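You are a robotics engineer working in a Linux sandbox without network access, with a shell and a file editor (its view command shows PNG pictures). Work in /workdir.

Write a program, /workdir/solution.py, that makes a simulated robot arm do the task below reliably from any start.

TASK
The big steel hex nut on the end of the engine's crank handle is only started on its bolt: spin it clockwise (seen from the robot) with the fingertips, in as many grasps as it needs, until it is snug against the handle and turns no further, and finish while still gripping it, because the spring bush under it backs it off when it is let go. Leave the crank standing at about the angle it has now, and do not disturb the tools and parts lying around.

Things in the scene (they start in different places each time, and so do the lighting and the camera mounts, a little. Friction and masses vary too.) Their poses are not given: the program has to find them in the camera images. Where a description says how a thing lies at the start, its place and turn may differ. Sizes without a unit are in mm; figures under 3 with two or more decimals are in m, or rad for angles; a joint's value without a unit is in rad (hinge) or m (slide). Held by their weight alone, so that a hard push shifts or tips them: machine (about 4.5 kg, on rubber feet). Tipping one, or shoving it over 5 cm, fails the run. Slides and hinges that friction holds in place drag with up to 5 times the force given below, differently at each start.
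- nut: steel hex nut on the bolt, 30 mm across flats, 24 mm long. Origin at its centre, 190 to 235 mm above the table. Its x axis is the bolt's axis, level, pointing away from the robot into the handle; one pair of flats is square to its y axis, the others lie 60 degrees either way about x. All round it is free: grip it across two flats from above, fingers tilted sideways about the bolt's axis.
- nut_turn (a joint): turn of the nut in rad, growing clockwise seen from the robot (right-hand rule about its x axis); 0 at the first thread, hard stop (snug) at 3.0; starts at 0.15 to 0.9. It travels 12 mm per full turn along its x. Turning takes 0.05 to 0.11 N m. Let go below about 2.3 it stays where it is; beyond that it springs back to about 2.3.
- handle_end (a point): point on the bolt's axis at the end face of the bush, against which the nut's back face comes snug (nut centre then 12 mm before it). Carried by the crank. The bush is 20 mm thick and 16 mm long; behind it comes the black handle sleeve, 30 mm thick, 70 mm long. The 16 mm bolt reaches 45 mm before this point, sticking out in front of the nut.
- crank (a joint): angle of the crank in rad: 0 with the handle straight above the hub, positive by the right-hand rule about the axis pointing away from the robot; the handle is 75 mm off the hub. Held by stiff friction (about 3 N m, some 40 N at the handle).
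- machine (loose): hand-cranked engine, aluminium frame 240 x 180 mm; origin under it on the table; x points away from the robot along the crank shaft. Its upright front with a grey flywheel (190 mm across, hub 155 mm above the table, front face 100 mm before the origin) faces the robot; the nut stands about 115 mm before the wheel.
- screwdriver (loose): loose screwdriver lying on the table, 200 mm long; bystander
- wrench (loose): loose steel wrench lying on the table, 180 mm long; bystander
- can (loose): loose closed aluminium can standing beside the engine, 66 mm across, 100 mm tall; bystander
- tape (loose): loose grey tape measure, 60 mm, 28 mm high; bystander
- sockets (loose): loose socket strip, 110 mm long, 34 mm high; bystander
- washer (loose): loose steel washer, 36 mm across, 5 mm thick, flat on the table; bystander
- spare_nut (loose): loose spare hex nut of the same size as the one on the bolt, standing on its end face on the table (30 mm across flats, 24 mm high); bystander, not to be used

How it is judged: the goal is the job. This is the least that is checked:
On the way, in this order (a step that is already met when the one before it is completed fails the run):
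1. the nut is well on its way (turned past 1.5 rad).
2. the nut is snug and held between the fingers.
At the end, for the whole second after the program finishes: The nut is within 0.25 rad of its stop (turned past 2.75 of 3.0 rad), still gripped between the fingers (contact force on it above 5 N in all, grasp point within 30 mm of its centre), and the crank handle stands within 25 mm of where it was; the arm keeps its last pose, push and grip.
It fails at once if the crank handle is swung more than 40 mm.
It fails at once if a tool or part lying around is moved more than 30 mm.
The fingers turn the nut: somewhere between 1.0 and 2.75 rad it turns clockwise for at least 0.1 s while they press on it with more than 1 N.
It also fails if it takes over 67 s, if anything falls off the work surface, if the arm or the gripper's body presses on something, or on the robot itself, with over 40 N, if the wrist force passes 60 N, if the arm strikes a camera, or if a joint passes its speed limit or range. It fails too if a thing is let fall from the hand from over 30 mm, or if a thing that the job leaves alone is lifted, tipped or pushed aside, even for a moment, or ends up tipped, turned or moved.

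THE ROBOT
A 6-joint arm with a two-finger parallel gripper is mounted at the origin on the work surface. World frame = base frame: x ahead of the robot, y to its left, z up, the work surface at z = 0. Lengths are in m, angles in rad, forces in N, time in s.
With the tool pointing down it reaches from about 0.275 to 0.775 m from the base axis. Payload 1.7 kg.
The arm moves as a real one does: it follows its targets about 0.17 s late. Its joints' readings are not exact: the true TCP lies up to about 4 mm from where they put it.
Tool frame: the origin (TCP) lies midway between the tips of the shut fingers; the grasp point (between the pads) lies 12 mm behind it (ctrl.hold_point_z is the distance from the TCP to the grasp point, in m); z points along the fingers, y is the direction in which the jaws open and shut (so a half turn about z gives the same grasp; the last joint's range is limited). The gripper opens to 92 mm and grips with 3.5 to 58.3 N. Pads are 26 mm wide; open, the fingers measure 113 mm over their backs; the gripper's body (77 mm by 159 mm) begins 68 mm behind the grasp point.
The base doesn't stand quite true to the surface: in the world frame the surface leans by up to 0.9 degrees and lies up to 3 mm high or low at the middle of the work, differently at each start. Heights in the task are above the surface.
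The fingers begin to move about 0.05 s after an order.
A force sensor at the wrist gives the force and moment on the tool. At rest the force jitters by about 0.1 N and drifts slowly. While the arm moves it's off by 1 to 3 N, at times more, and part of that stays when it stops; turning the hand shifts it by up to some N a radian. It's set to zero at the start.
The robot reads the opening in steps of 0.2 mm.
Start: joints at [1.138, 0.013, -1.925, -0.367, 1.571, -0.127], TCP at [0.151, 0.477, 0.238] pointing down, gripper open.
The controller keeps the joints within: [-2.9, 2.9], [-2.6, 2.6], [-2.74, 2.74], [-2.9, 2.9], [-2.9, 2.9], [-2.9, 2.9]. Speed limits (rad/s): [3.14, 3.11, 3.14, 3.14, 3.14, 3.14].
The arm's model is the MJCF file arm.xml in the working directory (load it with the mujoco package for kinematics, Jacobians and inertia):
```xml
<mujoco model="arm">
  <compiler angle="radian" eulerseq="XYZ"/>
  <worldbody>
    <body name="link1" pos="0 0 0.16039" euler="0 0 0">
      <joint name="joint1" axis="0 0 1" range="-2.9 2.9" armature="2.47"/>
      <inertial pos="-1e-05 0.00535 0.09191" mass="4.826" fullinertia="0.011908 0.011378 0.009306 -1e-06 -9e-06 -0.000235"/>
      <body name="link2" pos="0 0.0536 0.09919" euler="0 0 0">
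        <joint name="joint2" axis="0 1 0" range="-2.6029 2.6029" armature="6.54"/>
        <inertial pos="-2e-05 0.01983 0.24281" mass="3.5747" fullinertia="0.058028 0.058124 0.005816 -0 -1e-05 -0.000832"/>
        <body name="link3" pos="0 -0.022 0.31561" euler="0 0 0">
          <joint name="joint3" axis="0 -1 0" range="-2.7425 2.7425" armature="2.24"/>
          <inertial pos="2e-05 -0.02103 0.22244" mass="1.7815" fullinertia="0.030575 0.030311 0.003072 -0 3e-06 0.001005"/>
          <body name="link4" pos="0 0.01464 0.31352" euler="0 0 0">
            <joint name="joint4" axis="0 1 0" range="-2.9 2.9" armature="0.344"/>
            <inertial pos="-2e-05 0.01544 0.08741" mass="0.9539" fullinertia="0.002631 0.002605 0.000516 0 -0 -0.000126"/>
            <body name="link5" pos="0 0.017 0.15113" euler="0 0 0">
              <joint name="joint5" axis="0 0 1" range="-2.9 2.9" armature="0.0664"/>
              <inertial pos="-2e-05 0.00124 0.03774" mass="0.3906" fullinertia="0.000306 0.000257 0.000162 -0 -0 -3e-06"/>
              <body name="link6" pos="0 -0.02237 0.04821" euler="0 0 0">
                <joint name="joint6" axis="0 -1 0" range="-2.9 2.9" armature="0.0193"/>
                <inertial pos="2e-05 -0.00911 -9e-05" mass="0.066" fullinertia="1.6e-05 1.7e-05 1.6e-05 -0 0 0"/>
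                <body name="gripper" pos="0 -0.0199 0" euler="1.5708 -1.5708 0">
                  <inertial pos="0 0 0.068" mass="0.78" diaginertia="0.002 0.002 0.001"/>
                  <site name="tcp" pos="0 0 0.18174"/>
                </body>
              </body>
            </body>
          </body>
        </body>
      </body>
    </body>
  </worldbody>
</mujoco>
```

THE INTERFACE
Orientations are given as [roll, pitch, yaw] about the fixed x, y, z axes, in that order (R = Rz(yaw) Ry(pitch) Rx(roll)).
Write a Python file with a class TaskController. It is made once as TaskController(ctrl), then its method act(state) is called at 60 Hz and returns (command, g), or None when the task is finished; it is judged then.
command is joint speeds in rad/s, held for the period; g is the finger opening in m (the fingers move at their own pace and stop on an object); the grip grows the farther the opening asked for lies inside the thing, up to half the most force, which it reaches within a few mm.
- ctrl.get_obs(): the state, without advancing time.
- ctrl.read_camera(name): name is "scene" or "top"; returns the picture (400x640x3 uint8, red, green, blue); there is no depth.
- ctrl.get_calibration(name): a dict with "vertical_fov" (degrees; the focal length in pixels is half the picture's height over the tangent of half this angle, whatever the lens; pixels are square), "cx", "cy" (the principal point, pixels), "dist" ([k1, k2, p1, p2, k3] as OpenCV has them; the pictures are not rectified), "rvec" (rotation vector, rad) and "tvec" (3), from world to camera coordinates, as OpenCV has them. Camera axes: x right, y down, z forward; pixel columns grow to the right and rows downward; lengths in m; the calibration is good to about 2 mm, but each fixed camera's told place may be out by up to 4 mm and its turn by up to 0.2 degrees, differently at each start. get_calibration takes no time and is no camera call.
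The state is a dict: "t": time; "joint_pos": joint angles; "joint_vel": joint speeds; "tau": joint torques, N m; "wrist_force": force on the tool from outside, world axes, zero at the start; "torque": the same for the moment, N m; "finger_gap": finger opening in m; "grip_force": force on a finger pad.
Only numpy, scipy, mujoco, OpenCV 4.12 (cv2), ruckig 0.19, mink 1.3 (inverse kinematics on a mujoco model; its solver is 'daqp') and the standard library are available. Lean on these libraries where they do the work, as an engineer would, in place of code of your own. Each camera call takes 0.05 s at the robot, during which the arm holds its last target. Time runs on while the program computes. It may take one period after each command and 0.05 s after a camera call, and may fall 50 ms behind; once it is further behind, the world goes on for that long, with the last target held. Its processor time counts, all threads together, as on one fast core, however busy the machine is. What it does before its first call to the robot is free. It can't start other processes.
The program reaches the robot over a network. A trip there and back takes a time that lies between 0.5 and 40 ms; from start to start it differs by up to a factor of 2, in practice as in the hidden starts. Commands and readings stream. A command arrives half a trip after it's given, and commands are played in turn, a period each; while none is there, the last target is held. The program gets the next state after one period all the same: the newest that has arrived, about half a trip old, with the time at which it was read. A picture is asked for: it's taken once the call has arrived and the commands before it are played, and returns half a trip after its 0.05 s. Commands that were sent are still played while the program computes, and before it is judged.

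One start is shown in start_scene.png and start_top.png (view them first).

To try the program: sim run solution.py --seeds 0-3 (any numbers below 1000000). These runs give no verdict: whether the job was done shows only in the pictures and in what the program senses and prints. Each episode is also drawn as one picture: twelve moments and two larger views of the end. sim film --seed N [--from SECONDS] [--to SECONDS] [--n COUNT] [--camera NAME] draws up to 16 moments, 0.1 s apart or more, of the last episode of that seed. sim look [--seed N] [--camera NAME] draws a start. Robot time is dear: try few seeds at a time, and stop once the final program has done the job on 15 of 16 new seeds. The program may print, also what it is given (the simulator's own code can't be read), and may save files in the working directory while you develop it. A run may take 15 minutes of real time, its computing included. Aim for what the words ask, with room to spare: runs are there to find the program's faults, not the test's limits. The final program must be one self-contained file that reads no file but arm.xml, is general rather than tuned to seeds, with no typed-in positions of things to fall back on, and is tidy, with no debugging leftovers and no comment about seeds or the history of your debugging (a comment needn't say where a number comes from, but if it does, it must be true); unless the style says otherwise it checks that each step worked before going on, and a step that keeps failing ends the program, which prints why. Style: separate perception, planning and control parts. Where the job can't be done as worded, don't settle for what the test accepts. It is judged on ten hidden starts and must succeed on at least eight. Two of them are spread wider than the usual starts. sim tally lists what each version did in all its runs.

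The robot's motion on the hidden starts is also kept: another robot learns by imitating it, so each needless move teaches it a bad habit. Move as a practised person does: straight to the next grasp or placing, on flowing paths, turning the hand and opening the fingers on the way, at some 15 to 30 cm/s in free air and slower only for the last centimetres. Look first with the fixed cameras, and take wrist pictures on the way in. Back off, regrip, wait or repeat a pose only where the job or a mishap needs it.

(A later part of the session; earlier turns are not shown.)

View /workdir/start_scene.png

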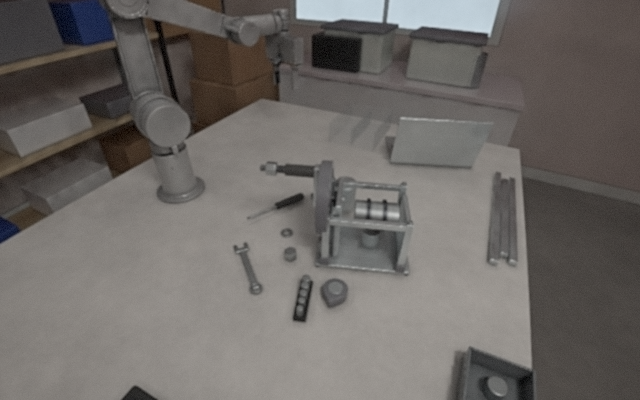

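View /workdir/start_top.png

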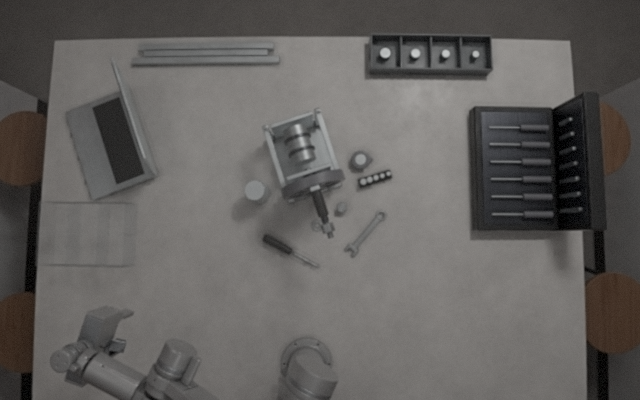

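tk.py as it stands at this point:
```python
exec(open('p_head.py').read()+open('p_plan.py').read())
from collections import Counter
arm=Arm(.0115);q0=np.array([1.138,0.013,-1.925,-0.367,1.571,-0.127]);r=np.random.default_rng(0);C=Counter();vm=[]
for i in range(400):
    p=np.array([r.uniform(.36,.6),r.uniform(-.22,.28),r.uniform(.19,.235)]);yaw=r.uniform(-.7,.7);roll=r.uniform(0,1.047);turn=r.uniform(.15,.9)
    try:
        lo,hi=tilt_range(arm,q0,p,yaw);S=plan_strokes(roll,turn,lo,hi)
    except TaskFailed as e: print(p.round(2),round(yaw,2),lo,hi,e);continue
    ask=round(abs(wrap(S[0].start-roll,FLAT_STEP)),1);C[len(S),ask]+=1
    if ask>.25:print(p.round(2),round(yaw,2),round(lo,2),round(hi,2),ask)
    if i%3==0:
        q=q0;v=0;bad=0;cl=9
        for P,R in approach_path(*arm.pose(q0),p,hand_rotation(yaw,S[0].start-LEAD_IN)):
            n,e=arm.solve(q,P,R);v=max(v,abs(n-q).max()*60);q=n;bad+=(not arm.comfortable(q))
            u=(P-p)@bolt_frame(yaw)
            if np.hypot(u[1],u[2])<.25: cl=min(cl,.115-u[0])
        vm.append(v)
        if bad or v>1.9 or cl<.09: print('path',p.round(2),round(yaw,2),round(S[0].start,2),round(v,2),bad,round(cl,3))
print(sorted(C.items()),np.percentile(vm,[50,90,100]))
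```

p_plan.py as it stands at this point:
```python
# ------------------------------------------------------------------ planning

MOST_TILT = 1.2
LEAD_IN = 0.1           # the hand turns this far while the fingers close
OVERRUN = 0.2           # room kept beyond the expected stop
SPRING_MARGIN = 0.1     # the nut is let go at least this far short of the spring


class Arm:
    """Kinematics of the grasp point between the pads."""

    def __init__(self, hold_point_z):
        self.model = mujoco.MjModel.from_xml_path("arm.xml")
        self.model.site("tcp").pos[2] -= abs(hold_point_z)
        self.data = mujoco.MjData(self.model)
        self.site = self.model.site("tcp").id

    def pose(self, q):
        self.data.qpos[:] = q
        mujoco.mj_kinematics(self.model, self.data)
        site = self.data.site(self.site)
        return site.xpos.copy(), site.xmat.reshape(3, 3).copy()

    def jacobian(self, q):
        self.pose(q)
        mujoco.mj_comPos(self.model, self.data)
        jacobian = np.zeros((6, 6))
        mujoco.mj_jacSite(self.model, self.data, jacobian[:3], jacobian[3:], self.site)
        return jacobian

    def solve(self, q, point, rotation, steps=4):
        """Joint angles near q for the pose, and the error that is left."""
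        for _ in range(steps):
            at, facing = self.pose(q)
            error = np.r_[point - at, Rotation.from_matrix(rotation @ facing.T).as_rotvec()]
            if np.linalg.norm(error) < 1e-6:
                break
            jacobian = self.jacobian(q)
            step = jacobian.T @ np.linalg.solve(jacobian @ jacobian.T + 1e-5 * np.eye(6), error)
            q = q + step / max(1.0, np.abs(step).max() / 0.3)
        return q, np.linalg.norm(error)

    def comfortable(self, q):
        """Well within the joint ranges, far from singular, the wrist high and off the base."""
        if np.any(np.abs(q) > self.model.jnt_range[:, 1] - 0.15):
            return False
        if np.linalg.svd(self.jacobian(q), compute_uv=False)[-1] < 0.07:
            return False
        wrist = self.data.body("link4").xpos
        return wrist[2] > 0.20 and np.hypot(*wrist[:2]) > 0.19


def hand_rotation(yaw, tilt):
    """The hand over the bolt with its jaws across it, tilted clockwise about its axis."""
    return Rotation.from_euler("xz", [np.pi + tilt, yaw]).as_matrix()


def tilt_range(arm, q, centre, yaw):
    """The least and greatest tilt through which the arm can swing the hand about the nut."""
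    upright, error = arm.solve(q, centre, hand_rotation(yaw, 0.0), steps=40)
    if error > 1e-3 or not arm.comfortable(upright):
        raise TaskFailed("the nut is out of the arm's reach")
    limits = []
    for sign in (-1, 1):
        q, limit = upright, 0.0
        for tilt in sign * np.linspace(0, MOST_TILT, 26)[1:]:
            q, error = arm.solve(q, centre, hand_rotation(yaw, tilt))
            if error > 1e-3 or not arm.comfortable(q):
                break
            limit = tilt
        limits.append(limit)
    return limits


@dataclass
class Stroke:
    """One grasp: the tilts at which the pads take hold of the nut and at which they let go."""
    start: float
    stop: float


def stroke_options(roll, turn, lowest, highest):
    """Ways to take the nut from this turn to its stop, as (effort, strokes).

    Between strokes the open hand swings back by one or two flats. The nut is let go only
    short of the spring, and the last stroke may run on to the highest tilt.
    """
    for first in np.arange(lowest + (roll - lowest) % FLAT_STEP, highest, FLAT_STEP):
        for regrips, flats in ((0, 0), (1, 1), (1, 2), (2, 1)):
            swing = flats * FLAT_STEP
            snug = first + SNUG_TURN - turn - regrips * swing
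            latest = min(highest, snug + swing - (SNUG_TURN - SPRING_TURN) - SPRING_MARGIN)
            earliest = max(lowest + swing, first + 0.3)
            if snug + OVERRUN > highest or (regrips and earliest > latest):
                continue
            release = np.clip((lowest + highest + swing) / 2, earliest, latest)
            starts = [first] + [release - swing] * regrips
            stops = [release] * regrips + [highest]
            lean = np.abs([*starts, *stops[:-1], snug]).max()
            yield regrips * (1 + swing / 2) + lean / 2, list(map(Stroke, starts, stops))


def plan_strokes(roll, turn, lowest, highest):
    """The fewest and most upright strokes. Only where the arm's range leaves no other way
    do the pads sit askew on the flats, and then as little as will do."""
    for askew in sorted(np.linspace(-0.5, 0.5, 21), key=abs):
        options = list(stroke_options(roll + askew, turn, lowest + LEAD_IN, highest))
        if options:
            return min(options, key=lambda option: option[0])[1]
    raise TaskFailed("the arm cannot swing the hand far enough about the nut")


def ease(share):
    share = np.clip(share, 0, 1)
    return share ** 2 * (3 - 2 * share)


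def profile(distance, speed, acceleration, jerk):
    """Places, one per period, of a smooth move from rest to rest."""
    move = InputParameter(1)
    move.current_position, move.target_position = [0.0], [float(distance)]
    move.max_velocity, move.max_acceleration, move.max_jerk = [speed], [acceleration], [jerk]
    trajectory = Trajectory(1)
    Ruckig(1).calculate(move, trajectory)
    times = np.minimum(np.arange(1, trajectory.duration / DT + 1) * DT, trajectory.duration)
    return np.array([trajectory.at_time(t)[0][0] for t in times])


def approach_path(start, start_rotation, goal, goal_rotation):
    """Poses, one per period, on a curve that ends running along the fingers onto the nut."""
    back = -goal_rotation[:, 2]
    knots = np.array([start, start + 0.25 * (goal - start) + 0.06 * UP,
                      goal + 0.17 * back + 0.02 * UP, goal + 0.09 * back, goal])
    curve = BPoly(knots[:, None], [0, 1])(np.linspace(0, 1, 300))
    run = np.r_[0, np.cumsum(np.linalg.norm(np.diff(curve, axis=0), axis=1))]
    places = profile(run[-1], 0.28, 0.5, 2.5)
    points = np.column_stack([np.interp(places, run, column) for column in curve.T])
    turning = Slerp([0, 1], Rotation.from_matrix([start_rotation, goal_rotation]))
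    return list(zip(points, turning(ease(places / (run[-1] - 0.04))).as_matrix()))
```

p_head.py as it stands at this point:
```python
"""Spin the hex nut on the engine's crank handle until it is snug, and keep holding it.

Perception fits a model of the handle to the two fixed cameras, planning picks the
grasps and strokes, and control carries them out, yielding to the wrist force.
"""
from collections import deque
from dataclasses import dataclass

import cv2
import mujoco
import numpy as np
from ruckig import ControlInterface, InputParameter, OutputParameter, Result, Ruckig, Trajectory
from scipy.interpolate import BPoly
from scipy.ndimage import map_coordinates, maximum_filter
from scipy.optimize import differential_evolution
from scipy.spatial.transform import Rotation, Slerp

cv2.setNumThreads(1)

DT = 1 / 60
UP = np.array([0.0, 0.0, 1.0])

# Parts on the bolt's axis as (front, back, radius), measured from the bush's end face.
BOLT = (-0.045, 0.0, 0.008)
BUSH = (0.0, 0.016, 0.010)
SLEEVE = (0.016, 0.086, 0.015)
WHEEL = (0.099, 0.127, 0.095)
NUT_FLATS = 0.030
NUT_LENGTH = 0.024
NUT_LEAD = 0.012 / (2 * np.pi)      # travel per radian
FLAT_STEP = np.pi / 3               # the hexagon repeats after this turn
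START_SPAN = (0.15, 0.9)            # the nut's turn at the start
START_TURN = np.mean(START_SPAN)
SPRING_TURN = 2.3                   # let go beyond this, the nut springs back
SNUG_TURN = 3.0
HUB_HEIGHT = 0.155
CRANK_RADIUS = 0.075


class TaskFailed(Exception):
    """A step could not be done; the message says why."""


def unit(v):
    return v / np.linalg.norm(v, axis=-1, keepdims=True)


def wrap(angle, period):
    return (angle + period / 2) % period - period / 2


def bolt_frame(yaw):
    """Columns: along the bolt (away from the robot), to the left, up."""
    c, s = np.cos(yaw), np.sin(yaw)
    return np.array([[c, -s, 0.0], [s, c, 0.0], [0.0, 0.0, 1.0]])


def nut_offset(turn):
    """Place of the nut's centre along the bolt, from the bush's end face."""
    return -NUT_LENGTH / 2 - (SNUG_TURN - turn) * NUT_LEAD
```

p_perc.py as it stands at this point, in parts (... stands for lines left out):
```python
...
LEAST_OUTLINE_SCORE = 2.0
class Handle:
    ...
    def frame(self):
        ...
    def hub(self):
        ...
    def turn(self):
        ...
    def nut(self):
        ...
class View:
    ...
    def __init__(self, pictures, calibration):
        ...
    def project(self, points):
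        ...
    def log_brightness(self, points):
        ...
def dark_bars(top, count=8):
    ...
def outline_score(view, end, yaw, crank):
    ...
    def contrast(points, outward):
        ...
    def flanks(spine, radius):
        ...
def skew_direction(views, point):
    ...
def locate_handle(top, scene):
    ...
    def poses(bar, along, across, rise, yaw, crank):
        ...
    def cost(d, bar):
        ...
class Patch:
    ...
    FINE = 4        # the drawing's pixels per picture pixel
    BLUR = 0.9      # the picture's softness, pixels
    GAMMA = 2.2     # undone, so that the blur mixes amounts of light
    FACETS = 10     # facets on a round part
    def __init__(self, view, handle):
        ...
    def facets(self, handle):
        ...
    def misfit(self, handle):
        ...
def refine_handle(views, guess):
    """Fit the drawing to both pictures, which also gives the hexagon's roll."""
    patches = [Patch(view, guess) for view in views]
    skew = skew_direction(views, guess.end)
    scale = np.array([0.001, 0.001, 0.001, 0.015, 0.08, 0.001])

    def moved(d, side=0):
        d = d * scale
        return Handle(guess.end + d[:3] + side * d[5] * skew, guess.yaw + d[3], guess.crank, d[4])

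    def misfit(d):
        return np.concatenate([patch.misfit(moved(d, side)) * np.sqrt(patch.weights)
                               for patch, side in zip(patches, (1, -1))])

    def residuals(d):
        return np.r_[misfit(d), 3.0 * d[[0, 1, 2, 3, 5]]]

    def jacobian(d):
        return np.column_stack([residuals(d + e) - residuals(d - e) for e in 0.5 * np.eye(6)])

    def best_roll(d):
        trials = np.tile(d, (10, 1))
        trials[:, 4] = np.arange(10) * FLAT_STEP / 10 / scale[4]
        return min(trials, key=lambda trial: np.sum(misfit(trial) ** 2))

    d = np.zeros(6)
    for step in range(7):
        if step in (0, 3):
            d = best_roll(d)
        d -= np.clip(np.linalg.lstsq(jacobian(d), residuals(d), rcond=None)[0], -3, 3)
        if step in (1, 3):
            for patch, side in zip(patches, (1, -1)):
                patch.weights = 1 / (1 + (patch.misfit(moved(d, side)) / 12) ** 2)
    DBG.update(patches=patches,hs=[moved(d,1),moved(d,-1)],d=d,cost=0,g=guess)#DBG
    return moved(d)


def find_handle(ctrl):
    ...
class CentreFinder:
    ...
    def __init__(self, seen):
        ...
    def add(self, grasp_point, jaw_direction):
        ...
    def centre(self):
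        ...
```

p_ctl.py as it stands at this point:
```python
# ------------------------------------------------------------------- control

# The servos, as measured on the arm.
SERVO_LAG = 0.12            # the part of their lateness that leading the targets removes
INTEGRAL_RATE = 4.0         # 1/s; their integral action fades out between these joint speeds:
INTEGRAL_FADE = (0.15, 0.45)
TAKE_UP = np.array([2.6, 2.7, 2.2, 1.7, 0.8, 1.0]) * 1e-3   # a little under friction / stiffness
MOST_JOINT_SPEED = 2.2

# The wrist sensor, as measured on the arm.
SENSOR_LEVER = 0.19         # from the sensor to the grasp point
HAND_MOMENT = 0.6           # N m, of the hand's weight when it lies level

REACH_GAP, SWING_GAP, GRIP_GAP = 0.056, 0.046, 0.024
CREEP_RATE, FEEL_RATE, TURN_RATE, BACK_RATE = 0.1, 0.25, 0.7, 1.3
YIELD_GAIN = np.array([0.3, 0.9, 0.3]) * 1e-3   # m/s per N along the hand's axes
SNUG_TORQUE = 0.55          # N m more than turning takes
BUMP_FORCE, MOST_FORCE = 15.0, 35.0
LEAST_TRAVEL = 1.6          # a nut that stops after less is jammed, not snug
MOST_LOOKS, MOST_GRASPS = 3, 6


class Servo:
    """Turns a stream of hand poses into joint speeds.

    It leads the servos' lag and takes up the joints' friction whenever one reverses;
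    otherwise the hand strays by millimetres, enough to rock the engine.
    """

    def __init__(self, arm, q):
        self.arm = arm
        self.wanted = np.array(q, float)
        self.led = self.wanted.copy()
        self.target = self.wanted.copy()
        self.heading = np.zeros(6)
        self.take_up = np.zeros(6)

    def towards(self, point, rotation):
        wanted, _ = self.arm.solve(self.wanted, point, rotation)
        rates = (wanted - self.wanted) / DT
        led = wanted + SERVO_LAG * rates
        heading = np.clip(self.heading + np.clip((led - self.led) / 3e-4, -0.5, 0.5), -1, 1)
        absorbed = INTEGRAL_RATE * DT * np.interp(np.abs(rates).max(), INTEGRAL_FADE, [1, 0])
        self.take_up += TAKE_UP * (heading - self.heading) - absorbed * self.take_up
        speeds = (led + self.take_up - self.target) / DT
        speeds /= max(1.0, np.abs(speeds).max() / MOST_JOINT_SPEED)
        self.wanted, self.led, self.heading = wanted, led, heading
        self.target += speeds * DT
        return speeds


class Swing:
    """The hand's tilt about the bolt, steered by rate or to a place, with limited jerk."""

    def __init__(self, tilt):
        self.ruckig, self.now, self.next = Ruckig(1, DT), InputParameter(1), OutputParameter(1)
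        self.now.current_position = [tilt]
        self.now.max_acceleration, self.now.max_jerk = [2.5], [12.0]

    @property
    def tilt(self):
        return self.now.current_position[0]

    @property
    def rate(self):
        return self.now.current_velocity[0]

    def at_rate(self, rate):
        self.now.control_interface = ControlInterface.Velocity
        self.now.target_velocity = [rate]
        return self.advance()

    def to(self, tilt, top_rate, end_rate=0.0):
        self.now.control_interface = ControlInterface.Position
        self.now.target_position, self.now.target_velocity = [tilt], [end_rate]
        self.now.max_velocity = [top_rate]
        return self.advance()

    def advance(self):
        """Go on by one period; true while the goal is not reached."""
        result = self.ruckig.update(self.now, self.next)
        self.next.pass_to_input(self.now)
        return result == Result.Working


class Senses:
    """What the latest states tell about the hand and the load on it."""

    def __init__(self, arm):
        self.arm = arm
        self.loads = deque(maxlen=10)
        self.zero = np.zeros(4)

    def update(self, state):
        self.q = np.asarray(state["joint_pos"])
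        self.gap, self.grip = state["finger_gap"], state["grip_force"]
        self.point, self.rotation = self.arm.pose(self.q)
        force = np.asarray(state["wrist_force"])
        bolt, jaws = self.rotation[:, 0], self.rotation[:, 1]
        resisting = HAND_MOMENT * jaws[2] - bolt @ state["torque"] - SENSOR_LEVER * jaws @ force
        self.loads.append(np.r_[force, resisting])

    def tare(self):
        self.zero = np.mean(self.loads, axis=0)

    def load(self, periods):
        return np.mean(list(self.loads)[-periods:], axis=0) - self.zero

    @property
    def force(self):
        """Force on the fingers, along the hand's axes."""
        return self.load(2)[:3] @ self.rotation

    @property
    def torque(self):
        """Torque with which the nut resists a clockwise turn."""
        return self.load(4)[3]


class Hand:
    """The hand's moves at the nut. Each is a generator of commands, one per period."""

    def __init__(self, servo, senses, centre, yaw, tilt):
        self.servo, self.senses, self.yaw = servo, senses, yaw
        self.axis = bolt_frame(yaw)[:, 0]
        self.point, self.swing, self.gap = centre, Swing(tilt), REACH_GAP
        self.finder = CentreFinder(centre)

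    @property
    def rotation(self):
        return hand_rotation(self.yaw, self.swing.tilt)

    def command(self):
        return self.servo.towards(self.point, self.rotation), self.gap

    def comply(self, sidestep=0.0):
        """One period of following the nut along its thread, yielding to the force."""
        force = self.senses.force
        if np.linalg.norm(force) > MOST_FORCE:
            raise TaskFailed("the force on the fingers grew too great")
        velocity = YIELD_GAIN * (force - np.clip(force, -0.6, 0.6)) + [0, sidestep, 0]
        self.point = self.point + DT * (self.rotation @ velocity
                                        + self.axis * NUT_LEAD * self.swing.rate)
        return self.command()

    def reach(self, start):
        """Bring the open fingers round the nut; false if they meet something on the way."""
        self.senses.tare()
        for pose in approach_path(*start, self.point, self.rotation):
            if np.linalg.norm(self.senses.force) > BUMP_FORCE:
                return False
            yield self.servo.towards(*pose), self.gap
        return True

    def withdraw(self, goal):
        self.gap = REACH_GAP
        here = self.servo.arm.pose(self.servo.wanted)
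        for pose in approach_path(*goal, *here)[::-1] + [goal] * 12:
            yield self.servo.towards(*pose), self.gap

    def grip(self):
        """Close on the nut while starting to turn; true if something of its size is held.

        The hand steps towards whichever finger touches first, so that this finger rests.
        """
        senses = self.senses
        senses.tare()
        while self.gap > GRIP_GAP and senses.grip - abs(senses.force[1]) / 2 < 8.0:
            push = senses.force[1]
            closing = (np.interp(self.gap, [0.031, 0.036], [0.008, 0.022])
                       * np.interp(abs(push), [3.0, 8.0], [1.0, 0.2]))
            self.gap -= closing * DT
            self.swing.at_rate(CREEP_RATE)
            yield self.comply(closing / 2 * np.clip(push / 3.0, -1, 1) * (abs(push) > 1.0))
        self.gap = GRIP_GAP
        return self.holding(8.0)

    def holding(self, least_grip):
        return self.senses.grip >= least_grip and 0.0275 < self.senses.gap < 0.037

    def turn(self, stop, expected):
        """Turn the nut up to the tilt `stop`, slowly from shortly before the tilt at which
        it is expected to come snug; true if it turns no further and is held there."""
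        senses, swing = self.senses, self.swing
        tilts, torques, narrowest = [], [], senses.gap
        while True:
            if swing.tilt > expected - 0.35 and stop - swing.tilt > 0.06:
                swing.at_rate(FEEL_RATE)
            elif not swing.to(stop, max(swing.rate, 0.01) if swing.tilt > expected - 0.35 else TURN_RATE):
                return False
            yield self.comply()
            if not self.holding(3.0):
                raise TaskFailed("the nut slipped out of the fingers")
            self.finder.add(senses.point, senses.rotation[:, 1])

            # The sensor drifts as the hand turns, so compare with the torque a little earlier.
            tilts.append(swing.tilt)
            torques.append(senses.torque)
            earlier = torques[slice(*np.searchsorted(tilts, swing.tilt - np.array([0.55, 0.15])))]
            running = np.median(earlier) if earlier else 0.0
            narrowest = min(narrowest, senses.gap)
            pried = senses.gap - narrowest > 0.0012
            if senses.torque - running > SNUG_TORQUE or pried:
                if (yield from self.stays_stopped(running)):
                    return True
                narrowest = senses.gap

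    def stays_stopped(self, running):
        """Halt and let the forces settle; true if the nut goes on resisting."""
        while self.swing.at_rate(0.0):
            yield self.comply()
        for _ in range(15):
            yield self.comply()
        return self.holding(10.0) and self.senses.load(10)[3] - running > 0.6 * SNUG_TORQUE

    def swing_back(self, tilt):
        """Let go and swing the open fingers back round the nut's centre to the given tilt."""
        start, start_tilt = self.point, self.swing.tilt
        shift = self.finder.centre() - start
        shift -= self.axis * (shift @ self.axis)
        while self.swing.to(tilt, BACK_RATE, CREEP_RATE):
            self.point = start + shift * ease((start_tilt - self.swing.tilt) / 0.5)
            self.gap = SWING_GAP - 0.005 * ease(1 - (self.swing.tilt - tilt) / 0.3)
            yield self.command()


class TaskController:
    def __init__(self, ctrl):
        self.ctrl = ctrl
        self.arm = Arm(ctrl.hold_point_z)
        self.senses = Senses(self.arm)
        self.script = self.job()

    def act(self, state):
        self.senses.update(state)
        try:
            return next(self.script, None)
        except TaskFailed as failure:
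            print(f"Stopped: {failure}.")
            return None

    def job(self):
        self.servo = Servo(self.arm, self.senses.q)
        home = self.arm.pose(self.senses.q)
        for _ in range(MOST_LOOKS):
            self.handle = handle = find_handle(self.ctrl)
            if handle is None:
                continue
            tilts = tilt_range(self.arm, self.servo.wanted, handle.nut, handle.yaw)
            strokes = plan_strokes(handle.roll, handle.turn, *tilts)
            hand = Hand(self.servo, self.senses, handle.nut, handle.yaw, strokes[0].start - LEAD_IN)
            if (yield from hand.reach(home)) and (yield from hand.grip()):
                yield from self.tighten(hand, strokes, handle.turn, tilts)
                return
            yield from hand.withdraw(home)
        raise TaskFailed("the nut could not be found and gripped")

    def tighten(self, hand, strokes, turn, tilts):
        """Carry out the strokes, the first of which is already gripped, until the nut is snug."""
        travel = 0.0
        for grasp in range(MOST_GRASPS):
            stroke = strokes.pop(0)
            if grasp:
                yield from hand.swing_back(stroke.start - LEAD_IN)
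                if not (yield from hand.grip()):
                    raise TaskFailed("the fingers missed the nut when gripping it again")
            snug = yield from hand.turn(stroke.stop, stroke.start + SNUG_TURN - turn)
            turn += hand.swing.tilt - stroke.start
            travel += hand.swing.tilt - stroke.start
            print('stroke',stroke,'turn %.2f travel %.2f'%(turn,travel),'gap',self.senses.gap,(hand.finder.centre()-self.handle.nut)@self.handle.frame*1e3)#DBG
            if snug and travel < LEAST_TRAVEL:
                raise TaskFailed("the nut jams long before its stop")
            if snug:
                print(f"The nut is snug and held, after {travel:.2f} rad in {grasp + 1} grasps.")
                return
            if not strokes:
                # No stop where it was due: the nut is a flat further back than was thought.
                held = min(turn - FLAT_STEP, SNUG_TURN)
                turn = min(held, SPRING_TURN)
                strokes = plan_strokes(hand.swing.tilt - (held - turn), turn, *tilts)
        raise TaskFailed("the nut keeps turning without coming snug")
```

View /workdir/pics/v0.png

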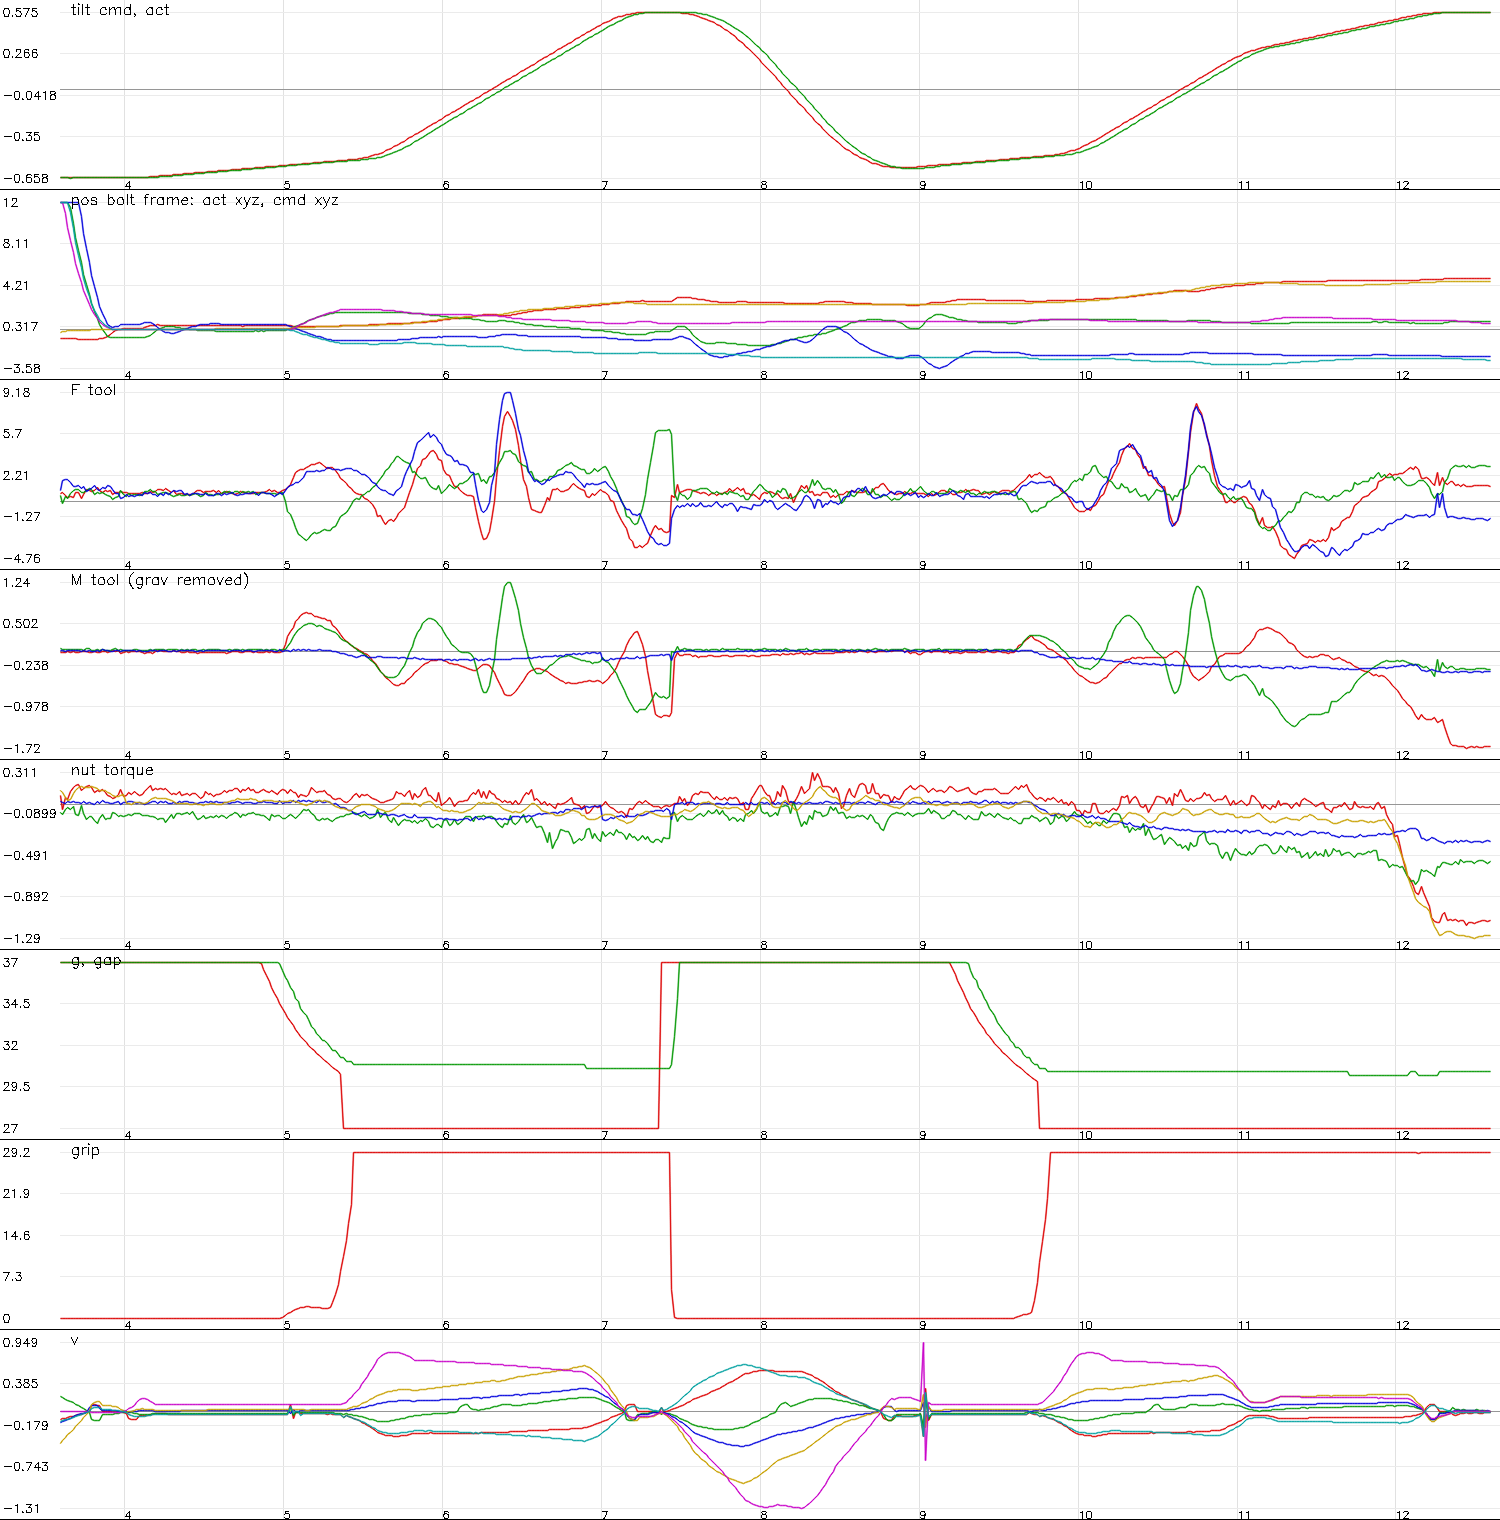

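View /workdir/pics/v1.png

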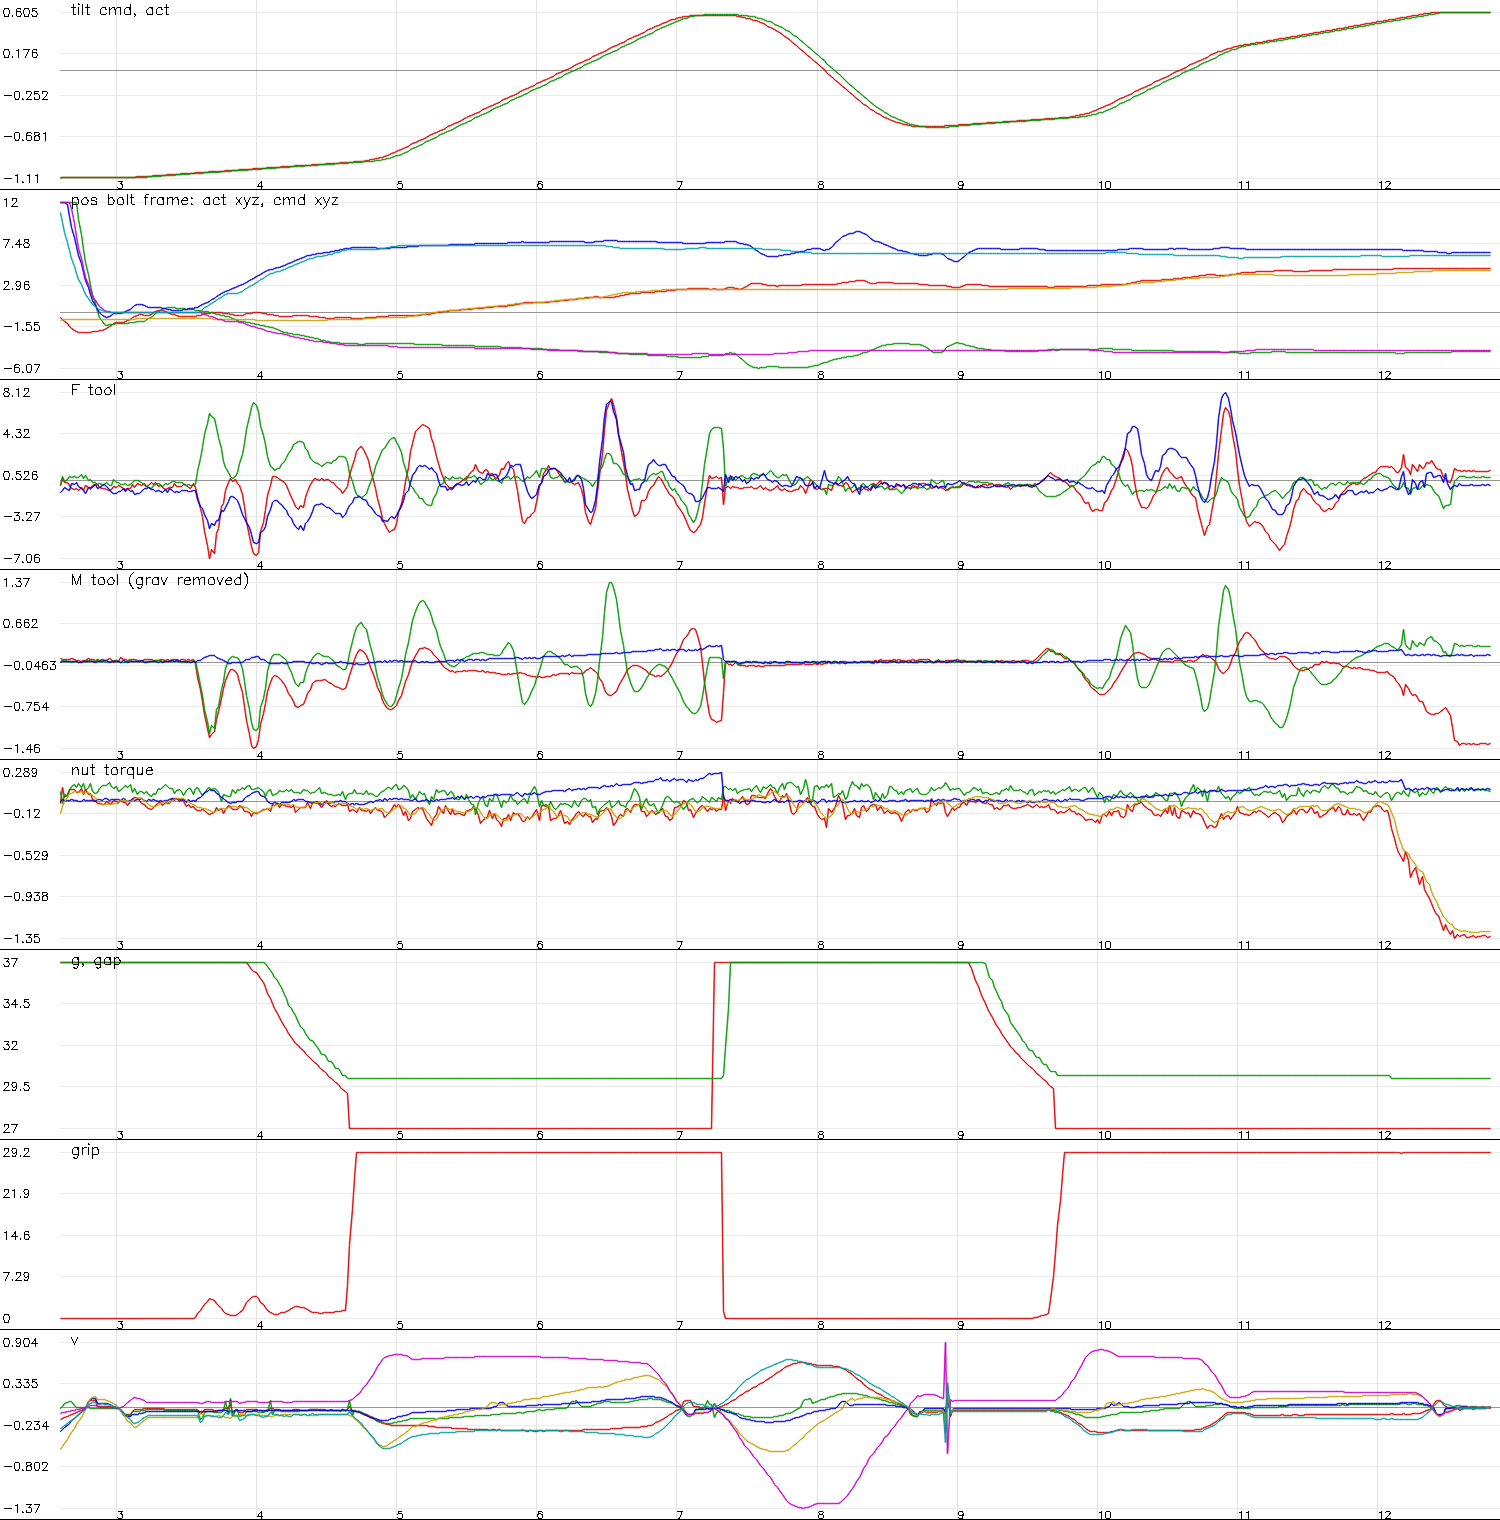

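```bash
cd /workdir; python - <<'E'
s=open('p_plan.py').read()
a=s.index("def approach_path")
s=s[:a]+'''def approach_path(arm, start, goal):
    """Joint angles, one set per period, on an arc that ends running along the fingers."""
    def shift(q, direction):
        return np.linalg.lstsq(arm.jacobian(q), np.r_[direction, 0, 0, 0], rcond=0.005)[0]

    point, rotation = arm.pose(goal)
    back = -rotation[:, 2] - 0.3 * rotation[:, 0]
    retreat = arm.solve(goal, point + 0.03 * back, rotation, steps=10)[0] - goal
    midway = (start + goal) / 2
    knots = np.array([start, midway + shift(midway, 0.10 * UP), goal + 4.5 * retreat,
                      goal + 2.5 * retreat, goal + retreat, goal])
    curve = BPoly(knots[:, None], [0, 1])
    shares = np.linspace(0, 1, 80)
    samples = curve(shares)
    travel = np.linalg.norm(np.diff([arm.pose(q)[0] for q in samples], axis=0), axis=1)
    turning = 0.1 * np.linalg.norm(np.diff(samples, axis=0), axis=1)
    run = np.r_[0, np.cumsum(np.hypot(travel, turning))]
    return curve(CubicSpline(run, shares)(profile(run[-1], 0.30, 0.55, 2.5)))


'''
s=s.replace("wrist[2] > 0.20 and np.hypot(*wrist[:2]) > 0.19","wrist[2] > 0.17 and np.hypot(*wrist[:2]) > 0.15")
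s=s.replace('''def tilt_range(arm, q, centre, yaw):''','''def grasp_joints(arm, q, centre, yaw, tilt):
    """Joint angles for a grasp, found by way of the upright one so as to stay on its branch."""
    for step in np.linspace(0, tilt, 6):
        q, error = arm.solve(q, centre, hand_rotation(yaw, step), steps=40)
    if error > 1e-3 or not arm.comfortable(q):
        raise TaskFailed("the nut is out of the arm's reach")
    return q


def tilt_range(arm, q, centre, yaw):''').replace('''    upright, error = arm.solve(q, centre, hand_rotation(yaw, 0.0), steps=40)
    if error > 1e-3 or not arm.comfortable(upright):
        raise TaskFailed("the nut is out of the arm's reach")
''','''    upright = grasp_joints(arm, q, centre, yaw, 0.0)
''')
open('p_plan.py','w').write(s)
s=open('p_head.py').read()
s=s.replace("import BPoly","import BPoly, CubicSpline").replace("Rotation, Slerp","Rotation")
open('p_head.py','w').write(s)
s=open('p_perc.py').read()
s=s.replace('''    return moved(d)
''','''    handle = moved(d)
    handle.yaw = (handle.yaw + guess.yaw) / 2       # the guess also draws on the wide flywheel
    return handle
''')
open('p_perc.py','w').write(s)
s=open('p_ctl.py').read()
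s=s.replace("Turns a stream of hand poses into","Turns a stream of wanted joint angles into")
s=s.replace('''    def __init__(self, arm, q):
        self.arm = arm
        self.wanted''','''    def __init__(self, q):
        self.wanted''').replace('''    def towards(self, point, rotation):
        wanted, _ = self.arm.solve(self.wanted, point, rotation)
''','''    def towards(self, wanted):
''')
s=s.replace('''    def __init__(self, servo, senses, centre, yaw, tilt):
        self.servo, self.senses, self.yaw = servo, senses, yaw''','''    def __init__(self, arm, servo, senses, centre, yaw, tilt):
        self.arm, self.servo, self.senses, self.yaw = arm, servo, senses, yaw''')
s=s.replace('''        return self.servo.towards(self.point, self.rotation), self.gap
''','''        wanted, _ = self.arm.solve(self.servo.wanted, self.point, self.rotation)
        return self.servo.towards(wanted), self.gap
''')
s=s.replace("def reach(self, start):","def reach(self):").replace('''        for pose in approach_path(*start, self.point, self.rotation):''','''        goal = grasp_joints(self.arm, self.servo.wanted, self.point, self.yaw, self.swing.tilt)
        for q in approach_path(self.arm, self.servo.wanted, goal):''').replace("self.servo.towards(*pose)","self.servo.towards(q)")
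s=s.replace('''    def withdraw(self, goal):
        self.gap = REACH_GAP
        here = self.servo.arm.pose(self.servo.wanted)
        for pose in approach_path(*goal, *here)[::-1] + [goal] * 12:''','''    def withdraw(self, home):
        """Go back out of the cameras' way."""
        self.gap = REACH_GAP
        for q in [*approach_path(self.arm, home, self.servo.wanted)[::-1], *[home] * 12]:''')
s=s.replace('''        while True:
            if swing.tilt > expected - 0.35 and stop - swing.tilt > 0.06:
                swing.at_rate(FEEL_RATE)
            elif not swing.to(stop, max(swing.rate, 0.01) if swing.tilt > expected - 0.35 else TURN_RATE):
                return False
''','''        moving = True
        while moving:
            moving = swing.to(stop, TURN_RATE if swing.tilt < expected - 0.35 else FEEL_RATE)
''').replace('''                narrowest = senses.gap

''','''                narrowest = senses.gap
        return False

''').replace('''        while self.swing.at_rate(0.0):
            yield self.comply()
        for _ in range(15):
''','''        for _ in range(15):
''').replace("XX","").replace('''        for _ in range(15):
            yield self.comply()''','''        for _ in range(35):
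            self.swing.at_rate(0.0)
            yield self.comply()''')
s=s.replace('''        while self.swing.to(tilt, BACK_RATE, CREEP_RATE):
''','''        moving = True
        while moving:
            moving = self.swing.to(tilt, BACK_RATE, CREEP_RATE)
''')
s=s.replace('''        self.servo = Servo(self.arm, self.senses.q)
        home = self.arm.pose(self.senses.q)
''','''        home = self.senses.q.copy()
        servo = Servo(home)
        self.servo=servo#DBG
''').replace("self.handle = handle = find_handle(self.ctrl)","handle = find_handle(self.ctrl)\n            self.handle=handle#DBG").replace("tilt_range(self.arm, self.servo.wanted,","tilt_range(self.arm, home,").replace("hand = Hand(self.servo, self.senses, handle.nut, handle.yaw, strokes","hand = Hand(self.arm, servo, self.senses, handle.nut, handle.yaw, strokes").replace("hand.reach(home)","hand.reach()")
open('p_ctl.py','w').write(s)
E
cat > tk.py <<'E'
exec(open('p_head.py').read()+open('p_plan.py').read())
from collections import Counter
import itertools
arm=Arm(.0115);q0=np.array([1.138,0.013,-1.925,-0.367,1.571,-0.127]);r=np.random.default_rng(0);C=Counter();ST=[]
body=np.array(list(itertools.product([-.039,0,.039],[-.08,-.04,0,.04,.08],[-.068,-.12,-.17])))
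fing=np.array(list(itertools.product([-.013,0,.013],[-.04,-.028,.028,.04],[.012,0,-.015,-.03,-.05])))
def cyl(u,a,b,rad,c=(0,0)): return np.hypot(np.maximum(np.maximum(a-u[:,0],u[:,0]-b),0),np.maximum(np.hypot(u[:,1]-c[0],u[:,2]-c[1])-rad,0)).min()
for i in range(300):
    cr=r.uniform(-1.1,1.1);p=np.array([r.uniform(.37,.6),r.uniform(-.22,.3),.155+.075*np.cos(cr)]);yaw=r.uniform(-.75,.75);roll=r.uniform(0,1.047);turn=r.uniform(.15,.9)
    try:
        lo,hi=tilt_range(arm,q0,p,yaw);S=plan_strokes(roll,turn,lo,hi);g=grasp_joints(arm,q0,p,yaw,S[0].start-LEAD_IN)
    except TaskFailed as e: print(p.round(2),round(yaw,2),lo,hi,e);continue
    ask=round(abs(wrap(S[0].start-roll,FLAT_STEP)),1);C[len(S),float(ask)]+=1
    Q=approach_path(arm,q0,g);v=abs(np.diff(Q,axis=0)).max()*60;B=bolt_frame(yaw);hub=(.075*np.sin(cr),-.075*np.cos(cr));cw=ch=9;zm=9;zt=0;PP=[]
    for q in Q:
        P,R=arm.pose(q);W=np.vstack([body,fing])@R.T+P;u=(W-p)@B;PP.append(P)
        cw=min(cw,cyl(u,.10,.145,.095,hub),cyl(u,.1,.36,.11,(hub[0],hub[1]-.03)));ch=min(ch,cyl(u,-.012,.012,.0173),cyl(u,.03,.11,.015));zm=min(zm,W[:,2].min());zt=max(zt,P[2])
    PP=np.array(PP);ln=np.linalg.norm(np.diff(PP,axis=0),axis=1)
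    ST.append((v,cw,ch,zm,zt,len(Q)/60,ln.max()*60,ln.sum()/np.linalg.norm(PP[0]-PP[-1]),abs(Q[:,2]).max(),np.abs(Q[:,2]).min(),np.abs(np.diff(Q,2,axis=0)).max()*3600))
    if cw<.04 or ch<.008 or v>1.9: print('path',p.round(2),round(yaw,2),round(S[0].start,2),np.round(ST[-1],3))
print(sorted(C.items()));np.set_printoptions(suppress=True,linewidth=200);print('v wheel handle zmin ztop T speed ratio q3max q3min acc');print(np.percentile(ST,[0,5,50,95,100],axis=0).round(3))
E
python tk.py
```

```text
path [ 0.59 -0.21  0.2 ] 0.55 -0.82 [0.651 0.032 0.01  0.16  0.266 4.067 0.292 1.158 2.124 1.897 2.383]
path [ 0.49 -0.04  0.21] 0.74 -0.72 [1.032 0.026 0.01  0.168 0.258 3.233 0.289 1.116 2.55  1.925 3.446]
path [ 0.37 -0.05  0.2 ] 0.74 0.63 [0.767 0.03  0.01  0.172 0.294 3.333 0.286 1.265 1.933 1.664 5.993]
path [ 0.53 -0.11  0.2 ] 0.7 -0.69 [0.832 0.026 0.01  0.165 0.262 3.567 0.291 1.132 2.399 1.925 2.895]
path [ 0.47 -0.04  0.21] 0.59 -0.96 [1.087 0.027 0.01  0.168 0.25  3.25  0.288 1.125 2.566 1.925 3.546]
[((2, 0.0), 235), ((2, 0.1), 7), ((2, 0.2), 2), ((2, 0.3), 1), ((3, 0.0), 47), ((3, 0.1), 2), ((3, 0.2), 3), ((3, 0.3), 1), ((3, 0.4), 2)]
v wheel handle zmin ztop T speed ratio q3max q3min acc
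[[ 0.491  0.026  0.01   0.147  0.25   2.083  0.28   1.023  1.925  0.003  1.396]
 [ 0.54   0.061  0.01   0.159  0.258  2.283  0.286  1.05   1.925  0.827  1.571]
 [ 0.753  0.067  0.01   0.186  0.3    2.917  0.292  1.118  1.925  1.738  2.529]
 [ 1.194  0.078  0.011  0.206  0.325  3.784  0.295  1.184  2.416  1.925  5.607]
 [ 1.674  0.078  0.011  0.217  0.334  4.067  0.295  1.265  2.592  1.925 11.493]]
```

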